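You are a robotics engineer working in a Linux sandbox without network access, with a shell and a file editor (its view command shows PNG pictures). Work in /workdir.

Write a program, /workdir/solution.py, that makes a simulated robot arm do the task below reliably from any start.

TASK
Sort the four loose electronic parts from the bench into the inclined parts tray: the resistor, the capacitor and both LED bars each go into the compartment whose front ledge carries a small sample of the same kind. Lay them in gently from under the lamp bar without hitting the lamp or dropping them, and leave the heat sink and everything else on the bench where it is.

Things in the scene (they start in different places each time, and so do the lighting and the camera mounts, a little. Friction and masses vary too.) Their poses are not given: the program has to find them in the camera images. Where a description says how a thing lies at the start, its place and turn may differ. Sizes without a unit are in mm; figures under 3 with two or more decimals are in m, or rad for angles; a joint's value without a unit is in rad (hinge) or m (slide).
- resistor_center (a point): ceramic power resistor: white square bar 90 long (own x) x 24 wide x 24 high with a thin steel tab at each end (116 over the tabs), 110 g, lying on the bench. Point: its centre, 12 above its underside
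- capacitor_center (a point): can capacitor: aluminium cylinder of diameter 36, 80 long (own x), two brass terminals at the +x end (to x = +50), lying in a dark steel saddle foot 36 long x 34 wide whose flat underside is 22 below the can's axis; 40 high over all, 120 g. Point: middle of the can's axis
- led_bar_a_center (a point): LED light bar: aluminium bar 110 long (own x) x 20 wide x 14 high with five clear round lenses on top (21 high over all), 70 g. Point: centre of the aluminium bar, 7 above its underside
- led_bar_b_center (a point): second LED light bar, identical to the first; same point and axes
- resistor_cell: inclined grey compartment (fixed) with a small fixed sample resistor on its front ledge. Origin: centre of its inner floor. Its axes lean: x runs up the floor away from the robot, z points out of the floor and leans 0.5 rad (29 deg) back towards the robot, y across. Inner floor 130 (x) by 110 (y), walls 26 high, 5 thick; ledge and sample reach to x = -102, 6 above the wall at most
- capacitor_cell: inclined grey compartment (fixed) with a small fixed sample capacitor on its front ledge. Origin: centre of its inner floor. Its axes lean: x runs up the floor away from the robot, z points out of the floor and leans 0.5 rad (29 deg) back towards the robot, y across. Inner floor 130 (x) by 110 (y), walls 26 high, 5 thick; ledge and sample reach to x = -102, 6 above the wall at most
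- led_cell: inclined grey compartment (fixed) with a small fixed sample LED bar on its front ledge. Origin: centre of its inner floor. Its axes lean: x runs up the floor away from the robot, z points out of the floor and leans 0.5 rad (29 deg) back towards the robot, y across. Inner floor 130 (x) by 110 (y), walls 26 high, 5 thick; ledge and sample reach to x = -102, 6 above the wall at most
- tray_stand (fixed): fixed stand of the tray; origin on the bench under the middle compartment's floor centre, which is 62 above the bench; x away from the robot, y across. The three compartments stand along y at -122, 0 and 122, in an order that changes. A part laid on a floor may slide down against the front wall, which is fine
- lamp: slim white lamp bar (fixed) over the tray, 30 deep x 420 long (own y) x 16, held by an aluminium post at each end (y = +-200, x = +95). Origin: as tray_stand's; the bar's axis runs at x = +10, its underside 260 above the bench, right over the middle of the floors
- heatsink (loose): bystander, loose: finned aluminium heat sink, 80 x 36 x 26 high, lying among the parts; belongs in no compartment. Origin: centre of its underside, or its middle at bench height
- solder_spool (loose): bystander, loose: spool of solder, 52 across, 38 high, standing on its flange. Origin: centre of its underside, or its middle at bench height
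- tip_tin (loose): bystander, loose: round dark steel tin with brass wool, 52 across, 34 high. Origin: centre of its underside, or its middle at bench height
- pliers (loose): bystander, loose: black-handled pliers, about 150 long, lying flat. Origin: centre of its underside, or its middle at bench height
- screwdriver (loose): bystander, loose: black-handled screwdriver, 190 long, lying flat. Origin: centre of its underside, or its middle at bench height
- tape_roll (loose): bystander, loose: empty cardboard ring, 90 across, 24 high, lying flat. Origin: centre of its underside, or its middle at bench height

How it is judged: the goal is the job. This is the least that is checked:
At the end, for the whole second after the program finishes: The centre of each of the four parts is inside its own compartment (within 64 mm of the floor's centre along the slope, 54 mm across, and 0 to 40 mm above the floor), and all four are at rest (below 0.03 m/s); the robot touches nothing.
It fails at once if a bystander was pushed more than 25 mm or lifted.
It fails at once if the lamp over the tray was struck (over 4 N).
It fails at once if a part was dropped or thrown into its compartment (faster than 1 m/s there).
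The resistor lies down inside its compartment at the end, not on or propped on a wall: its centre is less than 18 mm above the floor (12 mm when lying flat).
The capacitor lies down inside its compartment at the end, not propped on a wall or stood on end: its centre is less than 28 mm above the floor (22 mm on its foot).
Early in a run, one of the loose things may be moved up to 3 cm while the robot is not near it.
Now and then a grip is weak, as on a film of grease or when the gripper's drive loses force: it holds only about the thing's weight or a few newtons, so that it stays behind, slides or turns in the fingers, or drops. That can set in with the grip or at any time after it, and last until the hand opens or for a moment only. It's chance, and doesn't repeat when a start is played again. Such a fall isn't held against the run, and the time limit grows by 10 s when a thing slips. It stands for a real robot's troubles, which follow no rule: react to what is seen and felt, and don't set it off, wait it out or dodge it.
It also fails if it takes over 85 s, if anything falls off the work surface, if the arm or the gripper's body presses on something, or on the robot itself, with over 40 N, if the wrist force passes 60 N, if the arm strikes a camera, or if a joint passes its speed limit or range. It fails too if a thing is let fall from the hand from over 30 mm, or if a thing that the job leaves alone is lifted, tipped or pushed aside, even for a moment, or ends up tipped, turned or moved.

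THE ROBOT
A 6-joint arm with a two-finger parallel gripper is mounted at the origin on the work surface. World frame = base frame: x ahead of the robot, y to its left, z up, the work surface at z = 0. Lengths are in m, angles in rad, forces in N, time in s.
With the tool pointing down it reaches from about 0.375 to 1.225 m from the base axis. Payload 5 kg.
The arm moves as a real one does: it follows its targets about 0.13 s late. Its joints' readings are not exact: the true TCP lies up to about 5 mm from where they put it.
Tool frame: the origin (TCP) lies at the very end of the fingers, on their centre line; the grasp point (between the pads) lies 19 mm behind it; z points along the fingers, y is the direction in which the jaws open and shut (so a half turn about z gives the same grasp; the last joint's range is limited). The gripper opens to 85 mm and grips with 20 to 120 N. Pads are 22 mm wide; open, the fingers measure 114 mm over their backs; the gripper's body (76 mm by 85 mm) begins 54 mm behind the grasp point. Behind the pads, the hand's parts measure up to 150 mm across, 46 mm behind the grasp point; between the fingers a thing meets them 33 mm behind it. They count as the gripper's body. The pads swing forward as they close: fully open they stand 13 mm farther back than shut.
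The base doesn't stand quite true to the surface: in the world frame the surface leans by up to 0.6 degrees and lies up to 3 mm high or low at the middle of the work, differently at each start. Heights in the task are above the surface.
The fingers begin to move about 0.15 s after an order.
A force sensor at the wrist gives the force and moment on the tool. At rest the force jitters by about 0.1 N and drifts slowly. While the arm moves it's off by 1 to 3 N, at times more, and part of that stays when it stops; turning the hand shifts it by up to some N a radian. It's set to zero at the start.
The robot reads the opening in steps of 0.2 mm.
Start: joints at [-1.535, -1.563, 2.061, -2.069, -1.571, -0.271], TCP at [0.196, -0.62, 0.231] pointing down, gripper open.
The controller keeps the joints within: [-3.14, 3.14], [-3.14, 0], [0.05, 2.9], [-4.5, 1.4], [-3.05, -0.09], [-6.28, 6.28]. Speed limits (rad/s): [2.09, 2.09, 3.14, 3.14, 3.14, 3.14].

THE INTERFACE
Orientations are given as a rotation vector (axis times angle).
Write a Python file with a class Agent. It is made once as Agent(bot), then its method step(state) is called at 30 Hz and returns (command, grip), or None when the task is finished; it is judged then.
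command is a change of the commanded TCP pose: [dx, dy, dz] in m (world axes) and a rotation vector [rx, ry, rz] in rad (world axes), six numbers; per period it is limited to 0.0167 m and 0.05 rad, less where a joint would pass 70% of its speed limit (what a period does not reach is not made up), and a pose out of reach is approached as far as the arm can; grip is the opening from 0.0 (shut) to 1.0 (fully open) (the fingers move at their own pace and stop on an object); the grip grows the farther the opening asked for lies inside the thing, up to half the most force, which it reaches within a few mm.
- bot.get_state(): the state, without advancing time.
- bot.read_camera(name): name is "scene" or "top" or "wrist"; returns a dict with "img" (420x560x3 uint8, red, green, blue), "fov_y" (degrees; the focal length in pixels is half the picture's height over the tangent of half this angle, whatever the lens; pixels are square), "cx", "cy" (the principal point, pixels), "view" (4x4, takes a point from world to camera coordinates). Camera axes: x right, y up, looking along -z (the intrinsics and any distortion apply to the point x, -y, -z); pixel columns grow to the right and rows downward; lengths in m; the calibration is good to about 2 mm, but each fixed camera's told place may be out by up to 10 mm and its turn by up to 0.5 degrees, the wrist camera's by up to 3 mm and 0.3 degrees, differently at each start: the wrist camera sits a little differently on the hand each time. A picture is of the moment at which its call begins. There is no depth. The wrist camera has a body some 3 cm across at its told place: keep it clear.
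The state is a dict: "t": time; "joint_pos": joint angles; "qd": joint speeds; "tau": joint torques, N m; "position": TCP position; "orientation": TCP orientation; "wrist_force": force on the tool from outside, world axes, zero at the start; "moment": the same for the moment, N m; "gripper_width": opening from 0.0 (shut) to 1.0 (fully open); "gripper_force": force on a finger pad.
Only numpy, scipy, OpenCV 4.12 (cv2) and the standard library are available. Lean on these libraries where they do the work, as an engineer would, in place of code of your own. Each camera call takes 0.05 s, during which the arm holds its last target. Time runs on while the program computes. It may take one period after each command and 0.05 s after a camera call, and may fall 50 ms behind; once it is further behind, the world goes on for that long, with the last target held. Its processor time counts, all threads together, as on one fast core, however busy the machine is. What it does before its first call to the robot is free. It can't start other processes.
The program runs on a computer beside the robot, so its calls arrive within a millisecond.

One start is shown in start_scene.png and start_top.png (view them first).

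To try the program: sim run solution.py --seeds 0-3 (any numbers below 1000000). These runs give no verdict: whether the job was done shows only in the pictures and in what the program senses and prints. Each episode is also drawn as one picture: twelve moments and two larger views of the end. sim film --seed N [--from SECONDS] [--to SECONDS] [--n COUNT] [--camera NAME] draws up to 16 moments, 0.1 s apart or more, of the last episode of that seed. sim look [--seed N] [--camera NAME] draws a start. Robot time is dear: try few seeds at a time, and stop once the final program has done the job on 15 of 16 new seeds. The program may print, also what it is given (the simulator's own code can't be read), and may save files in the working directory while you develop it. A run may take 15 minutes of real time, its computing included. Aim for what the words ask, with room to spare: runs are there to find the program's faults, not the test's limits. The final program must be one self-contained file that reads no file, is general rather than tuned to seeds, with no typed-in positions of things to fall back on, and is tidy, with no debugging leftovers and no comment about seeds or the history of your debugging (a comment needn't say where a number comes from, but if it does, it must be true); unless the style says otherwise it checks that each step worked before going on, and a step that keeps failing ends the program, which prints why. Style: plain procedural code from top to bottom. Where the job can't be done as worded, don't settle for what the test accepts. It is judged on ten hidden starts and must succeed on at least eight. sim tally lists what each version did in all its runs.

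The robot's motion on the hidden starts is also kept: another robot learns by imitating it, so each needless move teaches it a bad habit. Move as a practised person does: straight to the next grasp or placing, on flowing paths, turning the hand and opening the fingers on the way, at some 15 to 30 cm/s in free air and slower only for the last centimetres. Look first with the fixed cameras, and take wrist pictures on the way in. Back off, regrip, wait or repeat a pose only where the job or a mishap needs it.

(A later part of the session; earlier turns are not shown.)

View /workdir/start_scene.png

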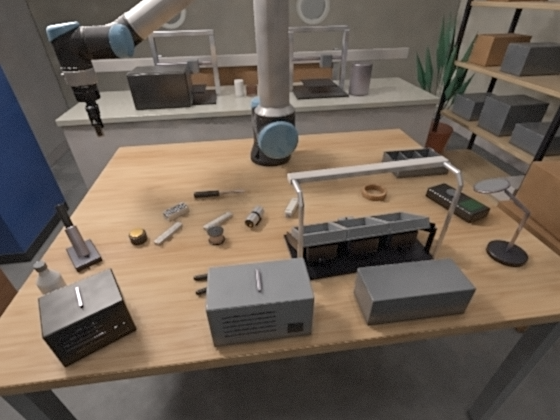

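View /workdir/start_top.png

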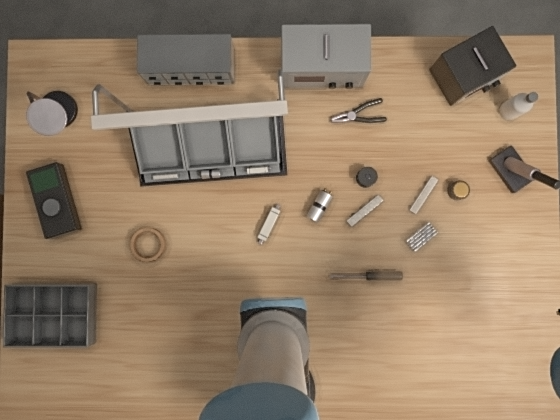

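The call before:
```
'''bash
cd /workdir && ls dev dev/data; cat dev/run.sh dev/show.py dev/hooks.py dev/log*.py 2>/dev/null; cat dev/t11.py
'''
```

```text
dev:
a.py
data
hooks.py
logged.py
p1.py
p2.py
peaks.py
plot.py
pp.py
probe0.py
probe1.py
run.sh
s1.py
s2.py
sab.py
show.py
summ.py
t1.py
t10.py
t11.py
t2.py
t3.py
t4.py
t5.py
t6.py
t7.py
t8.py
t9.py
tips.py
vis0.py

dev/data:
layouts.pkl
probe1.pkl
run_1799221566816.pkl
run_1799221657873.pkl
run_1799221657957.pkl
run_1799221658014.pkl
run_1799221658110.pkl
run_1799221693789.pkl
run_1799221695070.pkl
run_1799221871137.pkl
run_1799221871213.pkl
run_1799222049978.pkl
run_1799222050072.pkl
run_1799222050084.pkl
run_1799222270412.pkl
run_1799222381272.pkl
run_1799222467519.pkl
run_1799222573147.pkl
run_1799222573183.pkl
run_1799222573255.pkl
run_1799222610154.pkl
run_1799222618932.pkl
run_1799222624100.pkl
run_1799222627022.pkl
start_1799220229548.pkl
start_1799220229568.pkl
top_0.png
top_1.png
top_10.png
top_11.png
top_12.png
top_13.png
top_14.png
top_15.png
top_16.png
top_17.png
top_18.png
top_19.png
top_2.png
top_20.png
top_21.png
top_22.png
top_23.png
top_24.png
top_25.png
top_26.png
top_27.png
top_28.png
top_29.png
top_3.png
top_30.png
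top_31.png
top_32.png
top_33.png
top_34.png
top_35.png
top_36.png
top_37.png
top_38.png
top_39.png
top_4.png
top_40.png
top_41.png
top_42.png
top_43.png
top_44.png
top_45.png
top_46.png
top_47.png
top_48.png
top_49.png
top_5.png
top_50.png
top_51.png
top_52.png
top_53.png
top_54.png
top_55.png
top_56.png
top_57.png
top_58.png
top_59.png
top_6.png
top_60.png
top_61.png
top_62.png
top_63.png
top_64.png
top_65.png
top_66.png
top_67.png
top_68.png
top_69.png
top_7.png
top_70.png
top_71.png
top_72.png
top_73.png
top_74.png
top_75.png
top_76.png
top_77.png
top_78.png
top_79.png
top_8.png
top_80.png
top_81.png
top_82.png
top_83.png
top_84.png
top_85.png
top_86.png
top_87.png
top_88.png
top_89.png
top_9.png
top_90.png
top_91.png
top_92.png
top_93.png
top_94.png
top_95.png
top_96.png
top_97.png
top_98.png
top_99.png
wrist_0.png
wrist_1.png
wrist_10.png
wrist_11.png
wrist_12.png
wrist_13.png
wrist_14.png
wrist_15.png
wrist_16.png
wrist_17.png
wrist_18.png
wrist_19.png
wrist_2.png
wrist_20.png
wrist_21.png
wrist_22.png
wrist_23.png
wrist_24.png
wrist_25.png
wrist_26.png
wrist_27.png
wrist_28.png
wrist_29.png
wrist_3.png
wrist_30.png
wrist_31.png
wrist_32.png
wrist_33.png
wrist_34.png
wrist_35.png
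wrist_36.png
wrist_37.png
wrist_38.png
wrist_39.png
wrist_4.png
wrist_5.png
wrist_6.png
wrist_7.png
wrist_8.png
wrist_9.png
cd /workdir; cat solution.py dev/hooks.py $2 > dev/logged.py; sim run dev/logged.py --seeds $1
import sys;sys.path.insert(0,'/workdir')
from solution import *
import pickle,glob
np.set_printoptions(precision=1,suppress=True,linewidth=170)
def load(n):
    if not n.endswith('pkl'): n=sorted(glob.glob('/workdir/dev/data/run_*'))[int(n)]
    L=dict(ticks=[],shots=[],fits=[]);f=open(n,'rb')
    while True:
        try:d=pickle.load(f)
        except Exception:break
        for k in L:L[k]+=d[k]
    return L
if __name__=='__main__':
    L=load(sys.argv[1]);t0,t1=map(float,sys.argv[2:4]) if len(sys.argv)>2 else (0,99)
    ims={}
    for i,who,P,E,p,s,prior,hid in L['fits']:
        n,d,st=L['shots'][i]
        if not t0<=st['t']<=t1: continue
        print('%2d %.2f %-26s s=%.2f'%(i,st['t'],who,s),'xyz',p[:3,3]*1e3,'d',offset(prior,p)*1e3,'tcp',st['position']*1e3)
        im=ims.setdefault(i,cv2.putText(d['img'][...,::-1].copy(),'%d %.1f'%(i,st['t']),(5,20),0,.7,(0,255,0),2))
        if s>.3:
          for q in project(SimpleNamespace(P=P),apply(p,E[:,:3])): cv2.circle(im,tuple(np.round(q).astype(int).clip(-9,999)),0,(0,0,255),-1)
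    I=list(ims.values())[:16];I+=[I[0]*0]*3
    cv2.imwrite('/workdir/m.png',np.vstack([np.hstack(I[k:k+4]) for k in range(0,len(I)-3,4)]))

import pickle as _pk, time as _tm, sys as _sys
_LOG=dict(ticks=[],shots=[],fits=[]); _A=[None]
np.set_printoptions(precision=1,suppress=True,linewidth=170)
_fe=fit_edges
def fit_edges(view,edges,pose,prior,sigma,channels):
    p,s=_fe(view,edges,pose,prior,sigma,channels)
    f=_sys._getframe(1); who=f.f_code.co_name
    if who=='fit_part': who=f.f_back.f_code.co_name+':'+f.f_locals['kind']
    _LOG['fits'].append((len(_LOG['shots'])-1,who,view.P,edges,p,s,prior,view.hidden.copy()))
    return p,s
class _Bot:
    def __init__(s,b): s.b=b
    def get_state(s): return s.b.get_state()
    def read_camera(s,n):
        st=s.b.get_state(); d=s.b.read_camera(n); _LOG['shots'].append((n,d,st)); return d
_Ag=Agent
class Agent(_Ag):
    def __init__(s,bot):
        super().__init__(_Bot(bot)); s.name='/workdir/dev/data/run_%d.pkl'%(_tm.time()*1000); s.n=0; print(s.name)
        s.f=open(s.name,'wb')
    def step(s,st):
        r=super().step(st)
        if 'SABOTAGE' in globals() and r is not None: r=SABOTAGE(s,st,r)
        _LOG['ticks'].append((st,s.arm.sent,s.arm.opening))
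        k=getattr(s,'k',(0,0,0)); _pk.dump({n:_LOG[n][i:] for n,i in zip(_LOG,k)},s.f); s.f.flush(); s.k=[len(v) for v in _LOG.values()]
        if r is None:
            for v in _LOG.values(): v.clear()
        return r
"""Sort a resistor, a capacitor and two LED bars into the inclined parts tray.

The top camera finds the parts, the tray and its samples. The wrist camera refines each pose on
the way in, by fitting the thing's known edges to the picture. The hand carries the camera on the
robot's side and leans with the tray's floor, which takes it in under the lamp.

Poses are 4x4 matrices in the world frame; lengths are in metres. The steps of the job are
generators that yield one command per control period.
"""
import itertools
from types import SimpleNamespace

import cv2
import numpy as np
from scipy.optimize import linear_sum_assignment
from scipy.spatial.transform import Rotation

cv2.setNumThreads(1)

# Parts. A part's frame lies at the middle of its underside, x along its length.
KINDS = ("resistor", "capacitor", "led")
WANTED = ("resistor", "capacitor", "led", "led")
BODY = {"resistor": (0.090, 0.024, 0.024), "capacitor": (0.080, 0.036, 0.040), "led": (0.110, 0.020, 0.014)}
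BOX = {"resistor": (0.116, 0.024, 0.024), "capacitor": (0.100, 0.036, 0.040), "led": (0.110, 0.020, 0.021)}
FACE = {"resistor": 0.024, "capacitor": 0.032, "led": 0.014}           # height of what is seen from above
CAN_RADIUS, CAN_AXIS, CAN_BAND = 0.018, 0.022, 0.0062
RESISTOR_BAND = (0.0324, 0.0356)
BEVEL = {"resistor": (0.0006, 0.0004), "capacitor": (0.0006, 0.0), "led": (0.0003, 0.0006)}   # ends, sides
TIP_HEIGHT = {"resistor": 0.007, "capacitor": 0.010, "led": 0.0045}    # fingertips over the underside
PLACE_X = {"resistor": 0.0, "capacitor": -0.007, "led": 0.0}           # along the compartment's slope
LED_Y, RELEASE_GAP = 0.021, 0.0025

# Tray and lamp.
SLOPE, FLOOR_HEIGHT, CELL_Y = 0.5, 0.062, (-0.122, 0.0, 0.122)
CELL_HALF_X, CELL_HALF_Y, WALL_HEIGHT, WALL = 0.065, 0.055, 0.026, 0.005
LEDGE_X, LEDGE_HALF_Y, LEDGE_Z = -0.1025, 0.0585, 0.006
SAMPLE_X, SAMPLE_SCALE = -0.087, 0.6
LAMP_X, LAMP_TOP, LAMP_SIZE, POST = 0.010, 0.276, (0.030, 0.420, 0.016), (0.095, 0.200)
LANE_X, LANE_Y = -0.135, 0.265      # the hand travels round the tray outside these (stand's axes)

# Robot.
MAX_OPENING, PAD_TIP_X, PAD_TIP_Z, PAD_CONTACT = 0.085, 0.0093, -0.013, (0, 0, -0.006)
WRIST_BACK, WRIST_LINK, ARM_OFFSET, LEAST_HEADING = 0.289, 0.120, 0.174, 0.8
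PERIOD, BLEND_TICKS = 1 / 30, 12
FAST, MEDIUM, SLOW, CREEP, TURN_RATE = 0.28, 0.18, 0.07, 0.012, 1.25
HOVER, GATE, CARRY = 0.115, 0.050, 0.080
BUMP_FORCE, LEVELLING_FORCE, MOST_SWING, ATTEMPTS = 8.0, 22.0, 0.45, 4

# Colour weights on log(red, green, blue) in which edges are sought.
BRIGHTNESS = [(0.3, 0.6, 0.1)]
GREYNESS = [(0, 0, 1), (-2, 0, 2)]


class Mishap(Exception):
    """A step did not work; it may be tried again."""


class Failure(Exception):
    """The job can't go on."""


# ---------------------------------------------------------------- geometry

def frame(xyz=(0, 0, 0), yaw=0.0, pitch=0.0, roll=0.0):
    pose = np.eye(4)
    pose[:3, :3] = Rotation.from_euler("ZYX", [yaw, pitch, roll]).as_matrix()
    pose[:3, 3] = xyz
    return pose


def nudge(pose, delta):
    """The pose moved by a shift and a rotation vector, both in its own axes."""
    step = np.eye(4)
    step[:3, :3] = Rotation.from_rotvec(delta[3:]).as_matrix()
    step[:3, 3] = delta[:3]
    return pose @ step


def offset(pose, other):
    """The nudge that takes pose to other."""
    step = np.linalg.inv(pose) @ other
    return np.r_[step[:3, 3], Rotation.from_matrix(step[:3, :3]).as_rotvec()]


def apply(pose, points):
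    return np.asarray(points) @ pose[:3, :3].T + pose[:3, 3]


def local(pose, points):
    return (np.asarray(points) - pose[:3, 3]) @ pose[:3, :3]


def distance(pose, other):
    return np.linalg.norm(pose[:3, 3] - other[:3, 3])


def cell_frame(tray, y=0.0):
    return tray @ frame((0, y, FLOOR_HEIGHT), pitch=-SLOPE)


def facing_away(pose, tray):
    """The same part's pose with its x axis away from the robot, so that the camera ends up on the
    robot's side. A bar lying right across is taken from the side nearer the start's heading."""
    return pose if pose[:3, 0] @ tray[:3, :3] @ (1, -0.5, 0) >= 0 else pose @ frame(yaw=np.pi)


def corners(kind, margin=0.0):
    x, y, z = np.array(BOX[kind]) / (2, 2, 1) + margin
    return np.array(list(itertools.product((-x, x), (-y, y), (-margin, z))))


def box_distance(points, boxes):
    """Each point's signed distance from the nearest box; a box is its (low, high) corners."""
    low, high = np.moveaxis(np.array(boxes), 1, 0)
    outside = np.maximum(low - points[:, None], points[:, None] - high)
    return (np.linalg.norm(np.maximum(outside, 0), axis=2) + np.minimum(outside.max(2), 0)).min(1)


def lamp_boxes():
    depth, length, height = LAMP_SIZE
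    boxes = [((LAMP_X - depth / 2, -length / 2, LAMP_TOP - height), (LAMP_X + depth / 2, length / 2, LAMP_TOP))]
    for y in (-POST[1], POST[1]):
        far = (POST[0] + 0.008, y + 0.008, LAMP_TOP)
        boxes += [((POST[0] - 0.008, y - 0.008, 0), far), ((LAMP_X, y - 0.008, LAMP_TOP - height), far)]
    return boxes


def tray_boxes():
    """Floors, ledges, samples and walls, in the frame of the middle compartment."""
    x, y, z = CELL_HALF_X, CELL_HALF_Y, WALL_HEIGHT
    boxes = [((LEDGE_X, -0.19, -0.06), (x + WALL, 0.19, 0.0)), ((LEDGE_X, -0.19, 0), (-x, 0.19, LEDGE_Z))]
    for c in CELL_Y:
        boxes.append(((SAMPLE_X - 0.011, c - 0.035, 0), (SAMPLE_X + 0.011, c + 0.035, z)))
        for wall_x, wall_y in ((-x - WALL, c - y - WALL), (x, c + y)):
            boxes += [((wall_x, c - y, 0), (wall_x + WALL, c + y, z)),
                      ((-x - WALL, wall_y, 0), (x + WALL, wall_y + WALL, z))]
    return boxes


def clearance(hand, tray):
    """The least gap between the hand, camera and wrist (as spheres) and the lamp. The tray counts
    too, as if 10 mm farther off."""
    spheres = [(0, 0, -back, 0.052 if back < 0.17 else 0.047) for back in np.arange(0.10, 0.33, 0.025)]
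    spheres += [(0.073, 0, -0.141, 0.024), (0, -0.052, -0.07, 0.02), (0, 0.052, -0.07, 0.02)]
    spheres = np.array(spheres)
    wrist = apply(hand, (0, 0, -WRIST_BACK))
    base_turn = np.arctan2(wrist[1], wrist[0]) - np.arcsin(min(ARM_OFFSET / np.hypot(*wrist[:2]), 1))
    link = np.cross(hand[:3, 2], (np.sin(base_turn), -np.cos(base_turn), 0))
    link = wrist + np.outer(np.linspace(0.2, 1.2, 6) * WRIST_LINK, link / np.linalg.norm(link))
    centres = np.vstack([apply(hand, spheres[:, :3]), link])
    gaps = np.minimum(box_distance(local(tray, centres), lamp_boxes()),
                      box_distance(local(cell_frame(tray), centres), tray_boxes()) + 0.010)
    return (gaps - np.r_[spheres[:, 3], [0.048] * len(link)]).min()


# ---------------------------------------------------------------- pictures

def make_view(shot, correction=(0, 0, 0)):
    """A picture with its projection matrix P, the camera's place and the bench's colour."""
    image = shot["img"].astype(np.float32)
    f = image.shape[0] / 2 / np.tan(np.radians(shot["fov_y"]) / 2)
    K = np.array([[f, 0, shot["cx"]], [0, f, shot["cy"]], [0, 0, 1]])
    to_camera = np.diag([1, -1, -1, 1]) @ shot["view"] @ frame(correction)
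    pixels = image[::6, ::6].reshape(-1, 3)
    warm = pixels[(pixels[:, 0] > 1.2 * pixels[:, 2]) & (pixels[:, 0] > 70)]
    return SimpleNamespace(image=image, P=K @ to_camera[:3], eye=np.linalg.inv(to_camera)[:3, 3],
                           wood=np.median(warm if len(warm) else pixels, axis=0),
                           hidden=np.zeros(image.shape[:2], np.uint8))


def project(view, points):
    h = np.asarray(points) @ view.P[:, :3].T + view.P[:, 3]
    return h[..., :2] / np.maximum(h[..., 2:], 1e-3)


def hide_hand(view, hand, opening):
    """Mark the pixels that the fingers and their links cover (outline in pixels from the tips)."""
    tip, side = project(view, apply(hand, [(PAD_TIP_X, 0, 0), (PAD_TIP_X, opening / 2, 0)]))
    gap = abs(side[0] - tip[0])
    outline = np.array([(gap - 2, -4), (gap + 24, -4), (gap + 50, 10), (gap + 64, 33), (gap + 108, 39),
                        (300, 130), (300, 200), (0, 200), (0, 99), (min(gap, 55) - 4, 99), (gap - 3, 45)])
    for s in (-1, 1):
        cv2.fillPoly(view.hidden, [(tip + outline * (s, 1)).astype(np.int32)], 1)


def hull_in(view, points):
    return cv2.convexHull(project(view, points).clip(-5000, 5000).astype(np.int32))


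def hide_hull(view, points):
    cv2.fillConvexPoly(view.hidden, hull_in(view, points), 1)


def hide_front_wall(view, tray):
    """The front wall and ledge, which cover the lower end of a part on the floor."""
    outline = [(x, y, WALL_HEIGHT) for x, y in ((LEDGE_X, -0.19), (LEDGE_X, 0.19), (-0.0625, 0.19), (-0.0625, -0.19))]
    hide_hull(view, apply(cell_frame(tray), outline))


def rectify(view, plane, half_x, half_y, step):
    """The picture resampled on a frame's xy plane (columns along x, rows along y), and which of
    its pixels are really seen."""
    nx, ny = round(half_x / step), round(half_y / step)
    grid = np.array([[step, 0, -nx * step], [0, step, -ny * step], [0, 0, 1]])
    H = (view.P @ plane)[:, [0, 1, 3]] @ grid
    size, flags = (2 * nx + 1, 2 * ny + 1), cv2.INTER_LINEAR | cv2.WARP_INVERSE_MAP
    return (cv2.warpPerspective(view.image, H, size, flags=flags),
            cv2.warpPerspective(view.hidden, H, size, flags=flags, borderValue=1) == 0)


def whiteness(image, wood):
    """0 on wood in light or shade and on black; about 1 on grey as bright as the wood."""
    excess_blue = image[..., 2] - wood[2] / wood[0] * image[..., 0]
    return np.clip(excess_blue / max(wood[0] - wood[2], 10), -0.1, 1.0)


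def lightness(image, wood):
    """Sets the parts off from the tray, which is a darker and bluer grey."""
    return (1.6 * image[..., 0] - 0.6 * image[..., 2]) / 130


def template(kind, step, half_size, scale=1.0):
    """The bright pattern of a part seen from above, columns along its length."""
    length, width, _ = np.array(BODY[kind]) * scale
    extent = BOX[kind][0] * scale / 2
    nx, ny = (round(half / step) for half in half_size)
    y, x = np.abs(np.mgrid[-ny:ny + 1, -nx:nx + 1] * step)
< truncated lines 481-1219 >
...= arm.held_width + 0.008, None
    yield from wait(arm, 0.5, lambda: finger_gap(arm) > arm.opening - 0.004)
    arm.route = [(backed_off(hand, 0.02), 1.5 * SLOW), (backed_off(hand, GATE + 0.01), MEDIUM)]


def put_back(arm, world, part, hold):
    """Lay a dangling part back where it came from. The hand comes down on an arc around the part's
    low end, so that the bench turns it level."""
    if part.rests_on != "bench":
        raise Failure(f"the {part.kind} has swung in the fingers, and has no place to be put back on")
    side = np.sign(slip_of(hold)[4])
    pads = local(hold.gripped, PAD_CONTACT)
    radius = BOX[part.kind][0] / 2 - side * pads[0]
    grasp = frame((0, 0, RELEASE_GAP + hold.overhang)) @ part.pose @ np.linalg.inv(hold.gripped)
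    arc = [frame(part.pose[:3, :3] @ (1.1 * side * radius * (1 - np.cos(a)), 0, radius * np.sin(a))) @ grasp
           for a in np.linspace(1.4, 0, 8)]
    above = frame((0, 0, GATE)) @ arc[0]
    if min(clearance(hand, world.tray) for hand in (above, *arc)) < 0.005:
        raise Failure(f"the {part.kind} has swung in the fingers, and the lamp is in the way of putting it back")
    halt(arm)
    raised = np.r_[arm.lead[:2], max(arm.lead[2], above[2, 3]), arm.lead[3:]]
    arm.route = [(raised, MEDIUM), *travel(world.tray, raised, waypoint(above), above[2, 3])]
    arm.route.append((waypoint(frame((0, 0, 0.012)) @ arc[0]), 2 * SLOW))
    yield from follow(arm, lambda hand: not arm.route)
    arm.route = [(waypoint(hand), 0.5 * SLOW) for hand in arc]
    ease_grip(arm)
    yield from follow(arm, limit=LEVELLING_FORCE)
    yield from let_go(arm, hand_pose(arm.lead))
    part.state = "lost"


def lay_down(arm, world, hold):
    """Lower the part to the floor, open the fingers a little and start to draw them out."""
    for _ in range(3):
        hand = release_pose(place_for(world, hold.kind), hold)
        arm.route.append((over_place(world, hold, 0.036), 2 * SLOW))
        if hold.slipped:
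            arm.route.append((over_place(world, hold, 0.012), 0.6 * SLOW))
            touched = yield from follow(arm, limit=BUMP_FORCE)
            if not touched:
                ease_grip(arm)
                arm.route = [(waypoint(hand), 1.3 * CREEP)]
                yield from follow(arm, limit=LEVELLING_FORCE)
        else:
            arm.route += [(backed_off(hand, 0.012), 1.5 * SLOW), (waypoint(hand), 0.6 * SLOW)]
            touched = yield from follow(arm, limit=BUMP_FORCE)
        if not touched or short_of(measured_hand(arm.state), hand) < 0.008:
            break
        arm.route = [(over_place(world, hold, GATE), MEDIUM)]
        yield from follow(arm)
        view = look(arm)
        check_hold(view, hold)
        refine_tray(world, view)
        hold.slipped = True
        arm.route = [(over_place(world, hold, GATE), MEDIUM)]
    else:
        raise Failure(f"the {hold.kind} keeps catching on the compartment's walls")
    yield from let_go(arm, hand)
    return hand


def lies_in_cell(world, kind, pose):
    x, y, z, _, pitch, _ = offset(cell_frame(world.tray, assign_cells(world.samples)[kind]), pose)
    return abs(x) < 0.04 and abs(y) < 0.048 and abs(z) < (0.010 if kind == "led" else 0.005) and abs(pitch) < 0.12


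def place(arm, world, part, hold):
    """Carry a part into its compartment, and see on the way out that it lies there."""
    if not (yield from carry(arm, world, hold)):
        yield from put_back(arm, world, part, hold)
        raise Mishap("it swung in the fingers and was put back")
    released = yield from lay_down(arm, world, hold)
    part.pose, part.state = place_for(world, part.kind), "lost"
    yield from follow(arm, lambda hand: short_of(hand, released) > 0.016)
    view = look(arm)
    hide_front_wall(view, world.tray)
    edges = part_edges(part.kind, local(part.pose, view.eye))
    rough = vote(view, edges, part.pose, (0.02, 0.002, 0, 0, 0, 0.015), (41, 3, 1, 1, 1, 3), GREYNESS)
    pose, support = fit_part(view, part.kind, rough, (0.01, 0.01, 0.004, 0.003, 0.04, 0.1))
    if support < 0.55 or not lies_in_cell(world, part.kind, pose):
        raise Mishap("it is not seen lying in its compartment")
    part.pose, part.state = pose, "placed"


# ---------------------------------------------------------------- finding a lost part

def without(view, things, colour):
    """A copy of the view with things (each a set of points) painted out and hidden."""
    view = SimpleNamespace(**{**vars(view), "image": view.image.copy(), "hidden": view.hidden.copy()})
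    for points in things:
        hull = hull_in(view, points)
        cv2.fillConvexPoly(view.image, hull, [float(c) for c in colour])
        cv2.fillConvexPoly(view.hidden, hull, 1)
        cv2.polylines(view.hidden, [hull], True, 1, 5)
    return view


def best_fit(world, kind, view, support, reach, feature, loose=False):
    """The likeliest pose of a part lying any way round on a support, and how sure it is (0 to 2).
    A loose fit may leave the support's plane."""
    _, rough = match(view, kind, support, reach, np.arange(0, np.pi, 0.13), 0.003, feature)
    score, rough = match(view, kind, rough, 0.006, np.linspace(-0.09, 0.09, 7), 0.0015, feature)
    rough = facing_away(rough, world.tray)
    edges = part_edges(kind, local(rough, view.eye))
    if loose:
        rough = vote(view, edges, rough, (0.009, 0.008, 0.012, 0, 0.12, 0.15), (9, 9, 7, 1, 3, 7), GREYNESS)
        pose, support = fit_part(view, kind, rough, (0.01, 0.01, 0.005, 0.003, 0.1, 0.1))
    else:
        rough = vote(view, edges, rough, (0.008, 0.008, 0, 0, 0, 0.15), (9, 9, 1, 1, 1, 7), GREYNESS)
        height_sigma = 0.005 if feature is whiteness else 0.001
        pose, support = fit_part(view, kind, rough, (0.01, 0.01, height_sigma, 0.003, 0.003, 0.1))
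    profiles = edge_profiles(view, edges, pose, 0, GREYNESS)
    seen = 0 if profiles is None else len(profiles[0]) / len(edges)
    return (score + support if min(score, support, seen) > 0.55 else 0.0), pose


def search_around(world, part, view, spot):
    """The best sighting of a part near a spot as (what it rests on, pose), or None."""
    others = [apply(p.pose, corners(p.kind, -0.002)) for p in world.parts if p is not part and p.state != "lost"]
    middle = cell_frame(world.tray)

    def block(x, y, z):
        return apply(middle, list(itertools.product(x, y, z)))

    tray = block((LEDGE_X, CELL_HALF_X + WALL), (-0.185, 0.185), (0, WALL_HEIGHT))
    bench = frame((*spot[:2], bench_height(world, frame(spot))))
    sightings = [("bench", *best_fit(world, part.kind, without(view, others + [tray], view.wood), bench, 0.22, whiteness))]

    x, y, _ = local(world.tray, spot)
    if x > LANE_X and abs(y) < 0.2:
        rims = [block((LEDGE_X - 0.02, -CELL_HALF_X), (-0.19, 0.19), (LEDGE_Z, WALL_HEIGHT))]
        rims += [block((-CELL_HALF_X, CELL_HALF_X), (c - 0.006, c + 0.006), [WALL_HEIGHT])
                 for c in (-0.183, -0.061, 0.061, 0.183)]
        image, seen = rectify(view, middle, 0.05, 0.17, 0.004)
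        floors = without(view, others + rims, np.median(image[seen], axis=0) if seen.any() else view.wood)
        for cell in (cell_frame(world.tray, c) for c in CELL_Y if abs(c - y) < 0.1):
            sightings.append(("floor", *best_fit(world, part.kind, floors, cell, 0.042, lightness)))
            for pitch in (0.25, 0.5):
                propped = cell @ frame((-0.03, 0, 0.015), pitch=pitch)
                sureness, pose = best_fit(world, part.kind, floors, propped, 0.042, lightness, loose=True)
                box = local(cell, apply(pose, corners(part.kind)))
                reaches_wall = (np.abs(box[:, :2]) > (CELL_HALF_X, CELL_HALF_Y)).any()
                if reaches_wall and box[:, 2].min() > -0.015 and local(cell, pose[:3, 3])[2] > 0.007:
                    sightings.append(("wall", sureness - 0.1, pose))
    rests_on, sureness, pose = max(sightings, key=lambda sighting: sighting[1])
    return (rests_on, pose) if sureness > 1.25 else None


def look_from_above(arm, world, spot):
    """Hold the wrist camera high over a spot, as near as the lamp allows, and take a picture."""
    x, y, _ = local(world.tray, spot)
    if x > LANE_X + 0.015 and abs(y) < 0.2:
        over = (np.clip(x / 2, -0.05, -0.015), 0, 0.125)
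        hand = cell_frame(world.tray, np.clip(y, -0.16, 0.16)) @ frame(over, yaw=np.pi, roll=np.pi)
    else:
        hand = frame((*spot[:2], 0.15), yaw=arm.lead[3], roll=np.pi) @ frame((-0.02, 0, 0))
        away = -world.tray[:3, 0] if x < -0.06 else world.tray[:3, 1] * np.sign(y)
        while clearance(hand, world.tray) < 0.025:
            hand = frame(0.01 * away) @ hand
    arm.route += travel(world.tray, route_end(arm), waypoint(hand), 0.11)
    yield from follow(arm, lambda now: distance(now, hand) < 0.06)
    arm.opening = 0.07
    yield from follow(arm)
    yield from wait(arm, 0.5, lambda: finger_gap(arm) > 0.068)
    return look(arm)


def search_from_top(arm, world, part, aside):
    """Step aside, so that the top camera sees the whole bench."""
    arm.route += travel(world.tray, route_end(arm), np.r_[aside[:3], arm.lead[3], 0, 0], 0.14)
    yield from follow(arm)
    shift = frame((*(world.tray - world.tray_from_top)[:2, 3], 0))
    for _, kind, pose in find_parts(make_view(arm.bot.read_camera("top")), world.tray_from_top):
        pose = shift @ pose
        if kind == part.kind and all(p is part or p.kind != kind or distance(p.pose, pose) > 0.04 for p in world.parts):
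            return "bench", frame((0, 0, bench_height(world, pose))) @ pose
    raise Mishap("no camera shows it lying anywhere")


def find_lost(arm, world, part, aside):
    """Look for a part where it was last, then in front of the tray if it may have slid off there,
    then with the top camera. If it lies well in its compartment, it is left there."""
    spots = [part.pose[:3, 3]]
    x, y, _ = local(world.tray, spots[0])
    if x > LANE_X + 0.015 and abs(y) < 0.2:
        spots.append(apply(world.tray, (-0.19, y, 0)))
    for spot in spots:
        view = yield from look_from_above(arm, world, spot)
        refine_tray(world, view)
        sighting = search_around(world, part, view, spot)
        if sighting:
            break
    else:
        sighting = yield from search_from_top(arm, world, part, aside)
    part.rests_on, part.pose = sighting
    part.state = "waiting"
    if part.rests_on == "floor" and lies_in_cell(world, part.kind, part.pose):
        cell = cell_frame(world.tray, assign_cells(world.samples)[part.kind])
        ends = local(cell, apply(part.pose, [(-0.03, 0, 0), (0.03, 0, 0)]))[:, 1]
        twin_to_come = any(p is not part and p.kind == part.kind and p.state != "placed" for p in world.parts)
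        if not twin_to_come or ends.min() > 0.010 or ends.max() < -0.010:
            part.state = "placed"


def note_mishap(arm, world, part):
    """Note that a part must be sought. If it left the fingers, draw them clear of where it lands."""
    if part.state == "held":
        part.pose = measured_hand(arm.state)
        x, y, _ = local(world.tray, part.pose[:3, 3])
        if x > LANE_X / 2 and abs(y) < 0.19:
            rise = GATE + 0.015 - local(cell_frame(world.tray), part.pose[:3, 3])[2]
        else:
            rise = GATE + 0.025 - part.pose[2, 3]
        arm.route = []
        if rise > 0:
            halt(arm)
            arm.route = [(backed_off(hand_pose(arm.lead), rise), MEDIUM)]
    part.state = "lost"


# ---------------------------------------------------------------- the job

def sort_parts(arm):
    start = arm.lead
    arm.camera_shift = calibrate_wrist(arm.bot.read_camera("wrist"), hand_pose(start))
    world = survey(arm)
    while any(part.state != "placed" for part in world.parts):
        here = hand_pose(route_end(arm))
        part = min((p for p in world.parts if p.state != "placed"),
                   key=lambda p: (p.crowded or p.attempts > 2, not p.attempts, distance(p.pose, here)))
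        try:
            if part.state == "lost":
                yield from find_lost(arm, world, part, start)
            if part.state == "waiting":
                hold = yield from pick(arm, world, part)
                yield from place(arm, world, part, hold)
            print(f"{arm.state['t']:.1f} s: {part.kind} lies in its compartment")
        except Mishap as mishap:
            print(f"{arm.state['t']:.1f} s: {part.kind}: {mishap}")
            part.attempts += 1
            if part.attempts >= ATTEMPTS:
                raise Failure(f"{part.kind}: {mishap}, after {ATTEMPTS} tries")
            note_mishap(arm, world, part)
    yield from follow(arm)


class Agent:
    def __init__(self, bot):
        self.arm = make_arm(bot, bot.get_state())
        self.job = sort_parts(self.arm)

    def step(self, state):
        self.arm.state = state
        try:
            return next(self.job, None)
        except Failure as failure:
            print(f"stopped: {failure}")
            return None

import pickle as _pk, time as _tm, sys as _sys
_LOG=dict(ticks=[],shots=[],fits=[]); _A=[None]
np.set_printoptions(precision=1,suppress=True,linewidth=170)
_fe=fit_edges
def fit_edges(view,edges,pose,prior,sigma,channels):
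    p,s=_fe(view,edges,pose,prior,sigma,channels)
    f=_sys._getframe(1); who=f.f_code.co_name
    if who=='fit_part': who=f.f_back.f_code.co_name+':'+f.f_locals['kind']
    _LOG['fits'].append((len(_LOG['shots'])-1,who,view.P,edges,p,s,prior,view.hidden.copy()))
    return p,s
class _Bot:
    def __init__(s,b): s.b=b
    def get_state(s): return s.b.get_state()
    def read_camera(s,n):
        st=s.b.get_state(); d=s.b.read_camera(n); _LOG['shots'].append((n,d,st)); return d
_Ag=Agent
class Agent(_Ag):
    def __init__(s,bot):
        super().__init__(_Bot(bot)); s.name='/workdir/dev/data/run_%d.pkl'%(_tm.time()*1000); s.n=0; print(s.name)
        s.f=open(s.name,'wb')
    def step(s,st):
        r=super().step(st)
        if 'SABOTAGE' in globals() and r is not None: r=SABOTAGE(s,st,r)
        _LOG['ticks'].append((st,s.arm.sent,s.arm.opening))
        k=getattr(s,'k',(0,0,0)); _pk.dump({n:_LOG[n][i:] for n,i in zip(_LOG,k)},s.f); s.f.flush(); s.k=[len(v) for v in _LOG.values()]
        if r is None:
            for v in _LOG.values(): v.clear()
        return r
import sys;sys.path.insert(0,'/workdir/dev')
from show import *
ims=[]
for n in range(-19,0):
    L=load(str(n));last=-9
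    for i,who,P,E,p,s,prior,hid in L['fits']:
        if who in('confirm_part:led','refine_part:led') and s>.85 and L['shots'][i][2]['position'][2]<.075:
            v=make_view(L['shots'][i][1]);v.P=P
            im=rectify(v,p@frame((0,0,.014)),.062,.016,.0002)[0][...,::-1].astype(np.uint8).copy()
            for x,y in E[:,:2]: im[int(round(y/.0002))+80,int(round(x/.0002))+310]=(0,0,255)
            ims.append((n,cv2.putText(im,f'{n} z={p[2,3]*1e3:.1f}',(5,15),0,.5,(255,0,0),2)))
I=[im for n,im in ims][-27:]
cv2.imwrite('m2.png',np.vstack([np.hstack(I[k:k+3]) for k in range(0,27,3)]))
```

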